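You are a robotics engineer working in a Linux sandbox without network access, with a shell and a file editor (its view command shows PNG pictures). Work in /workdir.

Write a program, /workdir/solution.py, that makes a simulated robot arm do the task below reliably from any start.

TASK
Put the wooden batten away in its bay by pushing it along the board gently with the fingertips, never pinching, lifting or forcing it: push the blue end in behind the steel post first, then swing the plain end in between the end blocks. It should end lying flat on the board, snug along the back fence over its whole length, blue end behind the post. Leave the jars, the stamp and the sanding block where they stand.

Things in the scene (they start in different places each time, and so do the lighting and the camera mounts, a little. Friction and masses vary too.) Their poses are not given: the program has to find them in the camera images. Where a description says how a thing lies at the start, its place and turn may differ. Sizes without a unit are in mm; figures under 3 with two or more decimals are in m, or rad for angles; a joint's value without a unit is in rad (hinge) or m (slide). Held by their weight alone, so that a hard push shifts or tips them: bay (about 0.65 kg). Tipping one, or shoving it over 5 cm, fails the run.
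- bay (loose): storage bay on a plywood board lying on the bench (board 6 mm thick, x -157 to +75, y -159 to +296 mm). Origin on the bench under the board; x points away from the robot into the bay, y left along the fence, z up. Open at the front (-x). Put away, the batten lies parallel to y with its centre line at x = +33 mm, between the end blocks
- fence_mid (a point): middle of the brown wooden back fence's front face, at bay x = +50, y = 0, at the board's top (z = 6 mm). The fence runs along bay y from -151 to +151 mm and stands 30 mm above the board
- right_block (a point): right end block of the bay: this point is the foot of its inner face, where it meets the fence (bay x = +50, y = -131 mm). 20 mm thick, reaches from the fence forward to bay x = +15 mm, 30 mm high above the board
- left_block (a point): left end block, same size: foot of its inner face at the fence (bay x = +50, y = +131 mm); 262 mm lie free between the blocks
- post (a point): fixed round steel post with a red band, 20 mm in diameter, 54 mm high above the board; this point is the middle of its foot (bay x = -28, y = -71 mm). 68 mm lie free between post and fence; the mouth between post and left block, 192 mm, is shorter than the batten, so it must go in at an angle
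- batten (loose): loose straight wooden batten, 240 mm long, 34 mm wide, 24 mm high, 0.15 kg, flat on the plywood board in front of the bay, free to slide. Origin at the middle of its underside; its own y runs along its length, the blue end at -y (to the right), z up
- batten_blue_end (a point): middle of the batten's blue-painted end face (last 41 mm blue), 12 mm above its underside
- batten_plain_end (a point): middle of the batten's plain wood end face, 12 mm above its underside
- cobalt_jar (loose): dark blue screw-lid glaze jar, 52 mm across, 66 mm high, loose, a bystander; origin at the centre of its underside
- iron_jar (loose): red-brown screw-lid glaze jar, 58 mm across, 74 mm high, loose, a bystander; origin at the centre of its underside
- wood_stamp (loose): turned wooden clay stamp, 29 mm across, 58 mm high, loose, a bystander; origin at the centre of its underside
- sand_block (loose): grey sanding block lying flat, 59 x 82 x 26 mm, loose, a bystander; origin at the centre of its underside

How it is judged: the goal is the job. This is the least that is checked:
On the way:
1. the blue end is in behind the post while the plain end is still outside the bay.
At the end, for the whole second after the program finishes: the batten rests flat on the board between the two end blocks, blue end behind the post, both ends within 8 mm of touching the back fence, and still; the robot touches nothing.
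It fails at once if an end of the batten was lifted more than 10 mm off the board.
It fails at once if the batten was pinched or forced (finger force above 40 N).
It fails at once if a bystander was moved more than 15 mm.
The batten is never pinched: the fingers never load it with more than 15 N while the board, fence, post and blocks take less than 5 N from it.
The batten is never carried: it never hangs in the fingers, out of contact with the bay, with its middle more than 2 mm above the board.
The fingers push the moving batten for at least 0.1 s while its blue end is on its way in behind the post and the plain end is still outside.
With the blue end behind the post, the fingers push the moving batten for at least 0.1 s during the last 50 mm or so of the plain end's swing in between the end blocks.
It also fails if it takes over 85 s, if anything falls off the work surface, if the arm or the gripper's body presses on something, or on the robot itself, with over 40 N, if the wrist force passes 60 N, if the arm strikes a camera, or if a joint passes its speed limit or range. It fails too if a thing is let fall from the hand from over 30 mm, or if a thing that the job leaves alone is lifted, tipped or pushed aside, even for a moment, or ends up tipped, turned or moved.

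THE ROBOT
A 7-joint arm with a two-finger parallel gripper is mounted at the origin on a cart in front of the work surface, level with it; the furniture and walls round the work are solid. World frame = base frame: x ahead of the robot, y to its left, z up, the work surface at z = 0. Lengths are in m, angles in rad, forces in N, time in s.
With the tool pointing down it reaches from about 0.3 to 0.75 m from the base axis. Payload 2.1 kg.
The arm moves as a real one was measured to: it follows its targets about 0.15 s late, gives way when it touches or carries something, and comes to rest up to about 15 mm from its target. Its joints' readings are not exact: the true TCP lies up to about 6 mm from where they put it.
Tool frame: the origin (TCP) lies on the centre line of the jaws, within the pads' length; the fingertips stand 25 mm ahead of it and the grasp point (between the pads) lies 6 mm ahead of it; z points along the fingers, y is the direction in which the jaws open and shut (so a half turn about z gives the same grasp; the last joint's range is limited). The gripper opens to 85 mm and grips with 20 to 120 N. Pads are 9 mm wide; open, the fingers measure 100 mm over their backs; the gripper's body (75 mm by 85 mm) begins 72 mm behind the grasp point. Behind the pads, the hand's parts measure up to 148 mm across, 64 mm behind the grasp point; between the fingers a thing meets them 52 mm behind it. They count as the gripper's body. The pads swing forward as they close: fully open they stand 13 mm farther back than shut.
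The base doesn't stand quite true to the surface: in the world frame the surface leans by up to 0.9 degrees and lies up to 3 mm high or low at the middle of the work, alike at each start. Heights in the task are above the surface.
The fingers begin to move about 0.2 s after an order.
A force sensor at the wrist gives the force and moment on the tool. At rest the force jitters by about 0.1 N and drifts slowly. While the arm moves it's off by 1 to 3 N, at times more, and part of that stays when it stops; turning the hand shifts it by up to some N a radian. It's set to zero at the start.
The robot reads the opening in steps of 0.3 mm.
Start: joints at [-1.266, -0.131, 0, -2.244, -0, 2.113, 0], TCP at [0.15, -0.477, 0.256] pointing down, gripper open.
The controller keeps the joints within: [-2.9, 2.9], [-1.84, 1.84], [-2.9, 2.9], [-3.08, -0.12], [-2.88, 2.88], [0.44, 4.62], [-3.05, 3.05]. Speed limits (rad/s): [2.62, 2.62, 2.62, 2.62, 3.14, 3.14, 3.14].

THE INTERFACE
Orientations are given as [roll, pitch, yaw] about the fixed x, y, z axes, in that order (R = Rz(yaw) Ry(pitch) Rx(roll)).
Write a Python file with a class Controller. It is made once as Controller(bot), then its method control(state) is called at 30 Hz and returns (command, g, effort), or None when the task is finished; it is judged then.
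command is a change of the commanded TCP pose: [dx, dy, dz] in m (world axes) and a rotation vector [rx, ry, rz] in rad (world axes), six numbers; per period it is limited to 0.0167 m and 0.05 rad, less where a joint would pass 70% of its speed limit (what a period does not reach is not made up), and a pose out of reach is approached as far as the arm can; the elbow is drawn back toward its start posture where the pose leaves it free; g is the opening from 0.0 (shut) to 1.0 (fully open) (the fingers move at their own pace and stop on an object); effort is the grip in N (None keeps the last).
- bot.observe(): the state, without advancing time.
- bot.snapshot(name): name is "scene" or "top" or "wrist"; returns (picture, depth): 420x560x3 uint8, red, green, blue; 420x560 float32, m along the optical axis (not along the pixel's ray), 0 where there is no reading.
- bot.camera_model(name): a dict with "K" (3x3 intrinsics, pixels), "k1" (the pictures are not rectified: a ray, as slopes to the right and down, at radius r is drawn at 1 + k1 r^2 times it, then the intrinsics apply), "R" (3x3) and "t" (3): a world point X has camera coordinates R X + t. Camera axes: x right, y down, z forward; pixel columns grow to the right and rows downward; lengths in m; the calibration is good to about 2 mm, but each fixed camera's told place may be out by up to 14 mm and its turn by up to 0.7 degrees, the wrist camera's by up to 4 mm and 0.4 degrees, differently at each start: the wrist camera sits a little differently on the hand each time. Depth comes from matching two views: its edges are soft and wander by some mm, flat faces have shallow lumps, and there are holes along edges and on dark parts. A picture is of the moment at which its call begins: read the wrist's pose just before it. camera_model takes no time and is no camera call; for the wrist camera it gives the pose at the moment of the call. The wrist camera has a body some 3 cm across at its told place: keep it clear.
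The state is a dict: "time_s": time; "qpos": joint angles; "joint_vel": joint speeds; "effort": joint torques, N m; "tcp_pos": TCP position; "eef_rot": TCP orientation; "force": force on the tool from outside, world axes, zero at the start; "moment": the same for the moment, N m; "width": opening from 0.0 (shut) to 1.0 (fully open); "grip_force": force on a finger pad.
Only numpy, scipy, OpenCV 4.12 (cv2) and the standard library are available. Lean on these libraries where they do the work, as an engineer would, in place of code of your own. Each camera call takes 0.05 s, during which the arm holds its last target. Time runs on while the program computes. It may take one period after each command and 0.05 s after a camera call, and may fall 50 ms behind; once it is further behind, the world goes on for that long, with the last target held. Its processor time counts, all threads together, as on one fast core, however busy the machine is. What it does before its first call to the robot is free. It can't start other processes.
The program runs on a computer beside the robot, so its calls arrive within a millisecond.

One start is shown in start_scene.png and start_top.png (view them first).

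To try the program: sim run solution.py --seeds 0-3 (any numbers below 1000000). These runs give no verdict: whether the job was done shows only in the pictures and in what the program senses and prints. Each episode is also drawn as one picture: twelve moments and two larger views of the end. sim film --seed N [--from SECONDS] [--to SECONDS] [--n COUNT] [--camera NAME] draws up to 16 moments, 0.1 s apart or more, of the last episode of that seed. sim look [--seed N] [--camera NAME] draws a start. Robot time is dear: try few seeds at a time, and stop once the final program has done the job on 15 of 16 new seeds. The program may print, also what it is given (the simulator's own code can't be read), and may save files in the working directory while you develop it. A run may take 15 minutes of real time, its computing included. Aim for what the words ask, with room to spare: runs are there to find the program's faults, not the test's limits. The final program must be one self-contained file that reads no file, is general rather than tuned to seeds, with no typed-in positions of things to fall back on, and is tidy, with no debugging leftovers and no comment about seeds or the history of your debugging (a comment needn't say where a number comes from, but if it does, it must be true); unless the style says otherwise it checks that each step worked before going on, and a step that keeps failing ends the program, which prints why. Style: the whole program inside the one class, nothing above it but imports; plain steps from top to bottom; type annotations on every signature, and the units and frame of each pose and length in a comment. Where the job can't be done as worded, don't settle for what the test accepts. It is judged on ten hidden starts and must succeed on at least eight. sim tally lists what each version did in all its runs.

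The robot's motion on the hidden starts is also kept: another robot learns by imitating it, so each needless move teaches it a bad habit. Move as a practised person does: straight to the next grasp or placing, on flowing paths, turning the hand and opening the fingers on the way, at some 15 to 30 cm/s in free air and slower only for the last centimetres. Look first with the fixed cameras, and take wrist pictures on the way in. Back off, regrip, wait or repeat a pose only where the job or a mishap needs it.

View /workdir/start_scene.png

View /workdir/start_top.png

```bash
cd /workdir; ls -la; sim --help; sim run --help; sim look --help; sim film --help; nproc; python3 -c "import numpy,scipy,cv2;print(numpy.__version__,scipy.__version__,cv2.__version__)"; python3 -c "import matplotlib"
```

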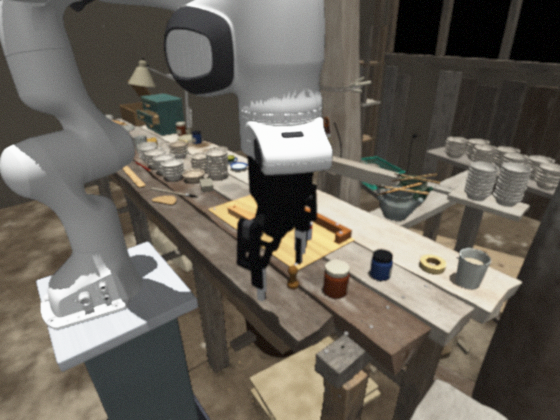

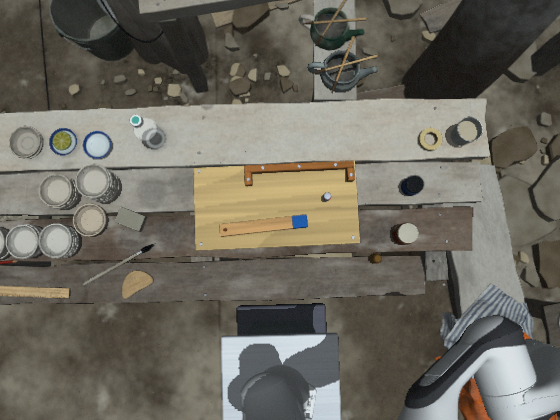

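```text
total 772
drwxr-xr-x  3 agent agent   4096 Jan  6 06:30 .
drwxr-xr-x 23 root  root    4096 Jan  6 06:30 ..
drwxr-xr-x  2 agent agent   4096 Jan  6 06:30 pics
-rw-r--r--  1 agent agent 401569 Jan  1  1970 start_scene.png
-rw-r--r--  1 agent agent 370964 Jan  1  1970 start_top.png
usage: sim [-h] {run,look,film,tally} ...

positional arguments:
  {run,look,film,tally}

options:
  -h, --help            show this help message and exit
usage: sim run [-h] [--seeds SEEDS] [--film] program

positional arguments:
  program

options:
  -h, --help     show this help message and exit
  --seeds SEEDS
  --film
usage: sim look [-h] [--seed SEED] [--camera CAMERA]

options:
  -h, --help       show this help message and exit
  --seed SEED
  --camera CAMERA
usage: sim film [-h] [--seed SEED] [--from START] [--to STOP] [--n N]
                [--camera CAMERA]

options:
  -h, --help       show this help message and exit
  --seed SEED
  --from START
  --to STOP
  --n N
  --camera CAMERA
4
2.3.5 1.16.1 4.12.0
Traceback (most recent call last):
  File "<string>", line 1, in <module>
    import matplotlib
ModuleNotFoundError: No module named 'matplotlib'
```

```bash
cd /workdir; for s in 1 2 3 4 5 6; do sim look --seed $s --camera top; done; sim look --seed 1 --camera wrist; ls pics; sim tally
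```

```text
picture: /workdir/pics/look_1.png
picture: /workdir/pics/look_2.png
picture: /workdir/pics/look_3.png
picture: /workdir/pics/look_4.png
picture: /workdir/pics/look_5.png
picture: /workdir/pics/look_6.png
picture: /workdir/pics/look_7.png
look_1.png
look_2.png
look_3.png
look_4.png
look_5.png
look_6.png
look_7.png
no runs yet
```

```bash
cd /workdir; python3 -c "
import cv2,numpy as np
im=[cv2.imread(f'pics/look_{i}.png') for i in range(1,8)]
print([i.shape for i in im])
cv2.imwrite('m.png',np.vstack([np.hstack(im[:3]),np.hstack(im[3:6])]))"
```

View /workdir/m.png

View /workdir/pics/look_7.png

```text
[(420, 560, 3), (420, 560, 3), (420, 560, 3), (420, 560, 3), (420, 560, 3), (420, 560, 3), (420, 560, 3)]
```

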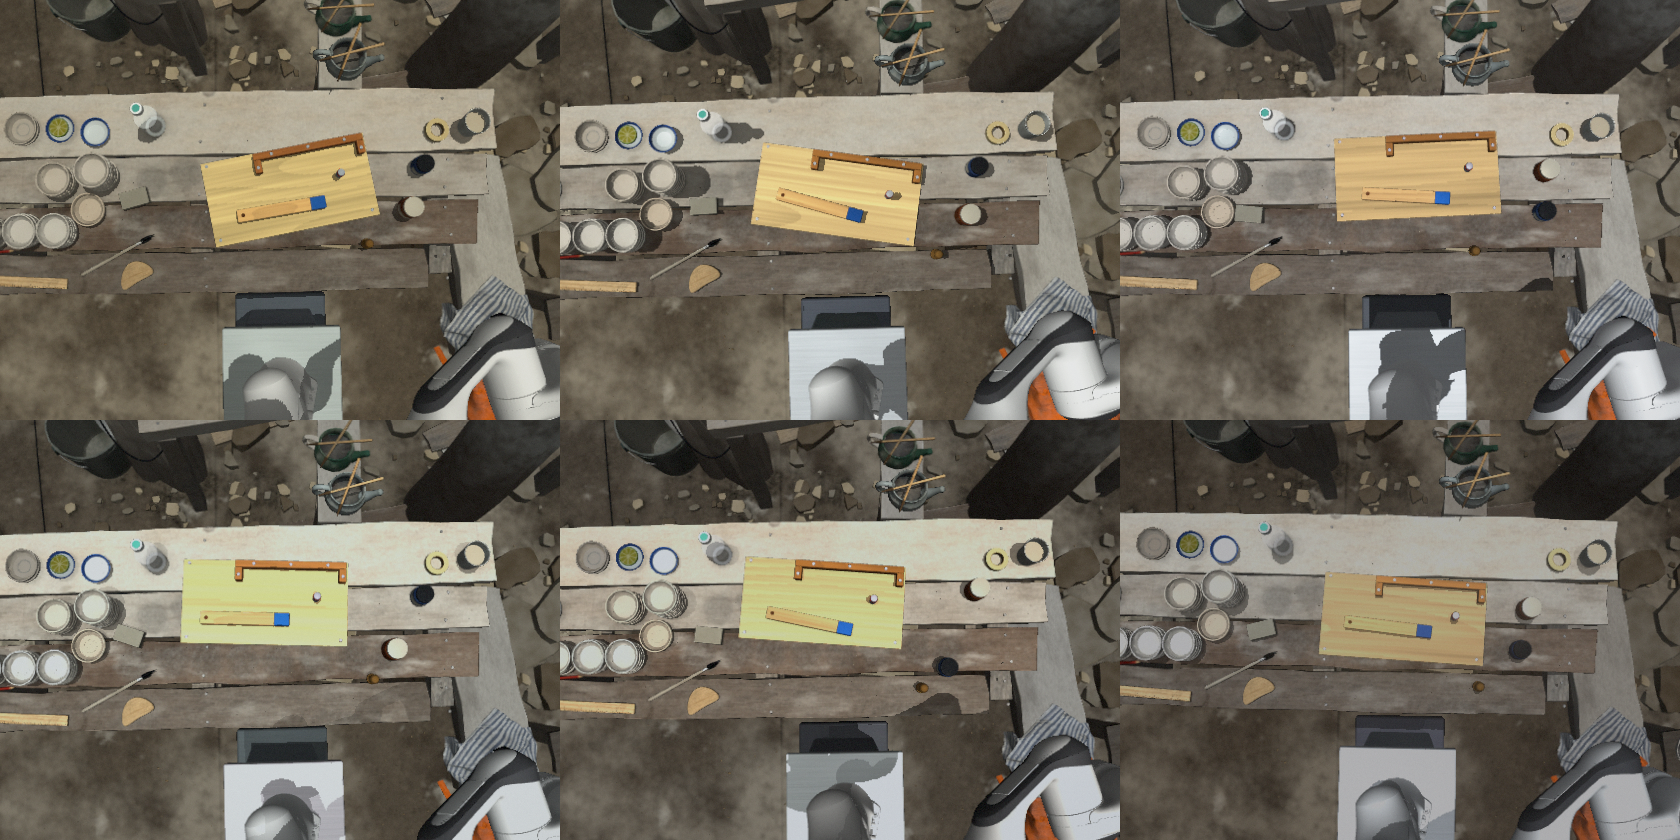

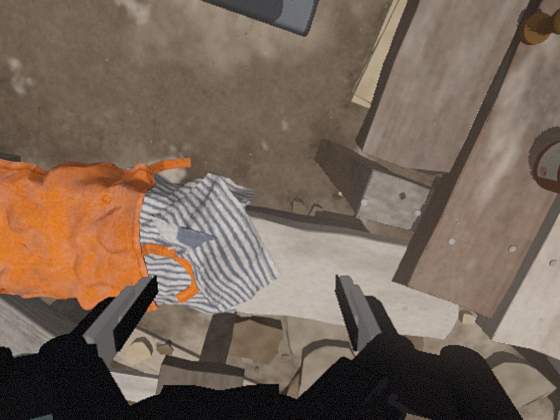

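```bash
mkdir -p /workdir/d; cd /workdir; cat > probe.py <<'E'
import numpy as np, pickle, time
from scipy.spatial.transform import Rotation as Ro
class Controller:
    def __init__(s,bot):
        s.bot=bot; s.out=[]; s.log=[]; s.g=s.run()
    def snap(s,n):
        st=s.bot.observe(); m=s.bot.camera_model(n); im,d=s.bot.snapshot(n)
        s.out.append((n,st,m,im,d))
    def move(s,p,yaw,g,T,wait=20):
        R=Ro.from_euler('xyz',[np.pi,0,yaw]); p0=s.p.copy(); p=np.array(p)
        rv=(R*s.R.inv()).as_rotvec(); n=int(T*30); a0=0
        for i in range(1,n+1+wait):
            u=min(i/n,1); a=u*u*(3-2*u)
            s.p=p0+(p-p0)*a
            yield (np.r_[(p-p0)*(a-a0),rv*(a-a0)],g,None); a0=a
        s.R=R
    def run(s):
        st=s.bot.observe(); print(st)
        s.p=np.array(st['tcp_pos']); s.R=Ro.from_euler('xyz',st['eef_rot'])
        y0=st['eef_rot'][2]; print(y0)
        for n in ['top','scene','wrist']: s.snap(n); print(s.out[-1][2])
        yield from s.move([.42,.05,.2],y0+1.266,1,2.5); s.snap('wrist'); s.snap('top'); s.snap('scene')
        yield from s.move([.38,.05,.10],y0+1.266,.6,1); s.snap('wrist'); s.snap('top'); s.snap('scene')
        yield from s.move([.48,.18,.10],y0+1.266+1.57,.15,1.8); s.snap('wrist'); s.snap('top'); s.snap('scene')
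        yield from s.move([.48,.10,.10],y0+1.266+1.57,0,1.5); s.snap('wrist')
        pickle.dump((s.out,s.log),open('/workdir/d/probe_%d.pkl'%(time.time()*1000),'wb'))
    def control(s,st):
        s.log.append((st,getattr(s,'p',None)))
        return next(s.g,None)
E
sim run probe.py --seeds 6; ls d
```

```text
seed 6: ran (11.42 s)
  peaks (forces smoothed over 0.04 s; joint_speed as a share of its limit): {'wrist_N': 0.97, 'joint_speed': 0.34}
  printed:
    {'time_s': 0.0, 'qpos': array([-1.26600564e+00, -1.31928342e-01,  7.92241591e-05, -2.24510367e+00,
           -7.23831796e-06,  2.11240734e+00, -1.29041038e-06]), 'joint_vel': array([ 7.34120410e-05, -1.19330310e-03, -2.28266326e-04, -5.66645141e-04,
            4.26808783e-05,  1.00265826e-04,  1.23373605e-03]), 'effort': array([ -0.30449106, -26.02598559,  -0.44610507,  23.44366001,
             0.62247267,   2.51853708,   0.04723285]), 'tcp_pos': array([ 0.14992561, -0.47644631,  0.25606167]), 'eef_rot': array([ 3.14157603e+00,  7.67990338e-04, -1.26592209e+00]), 'force': array([0., 0., 0.]), 'moment': array([0.00523609, 0.00190547, 0.00242853]), 'grip_force': 0.0, 'width': 1.0013348946135832}
    -1.2659220905394921
    {'K': array([[495.87481567,   0.        , 281.58031603],
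           [  0.        , 495.87481567, 200.71729031],
           [  0.        ,   0.        ,   1.        ]]), 'k1': -0.05529831405343677, 'R': array([[ 0.02700376, -0.99956572, -0.0117971 ],
           [-0.99478896, -0.0257103 , -0.09866054],
           [ 0.09831439,  0.01439983, -0.99505122]]), 't': array([-0.02266065,  0.49547487,  1.33452752])}
    {'K': array([[348.03432168,   0.        , 275.30930658],
           [  0.        , 348.03432168, 213.21739702],
           [  0.        ,   0.        ,   1.        ]]), 'k1': -0.049060397571448304, 'R': array([[ 0.78876155, -0.6144251 , -0.01835799],
           [-0.2930653 , -0.34963155, -0.88987106],
           [ 0.54034059,  0.70727616, -0.4558426 ]]), 't': array([-0.39654885,  0.2141789 ,  0.82568023])}
    {'K': array([[360.35197543,   0.        , 277.76291154],
           [  0.        , 360.35197543, 212.81897517],
           [  0.        ,   0.        ,   1.        ]]), 'k1': 0.010259456714500223, 'R': array([[ 9.54075086e-01,  2.99566157e-01,  9.20175448e-04],
           [ 2.87263857e-01, -9.15756675e-01,  2.80836588e-01],
           [ 8.49717943e-02, -2.67674859e-01, -9.59755158e-01]]), 't': array([-0.01357059, -0.51560917,  0.26822302])}
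seed 6 drawn, picture: /workdir/pics/film_1_6.png
1 run
probe_1799217201671.pkl
```

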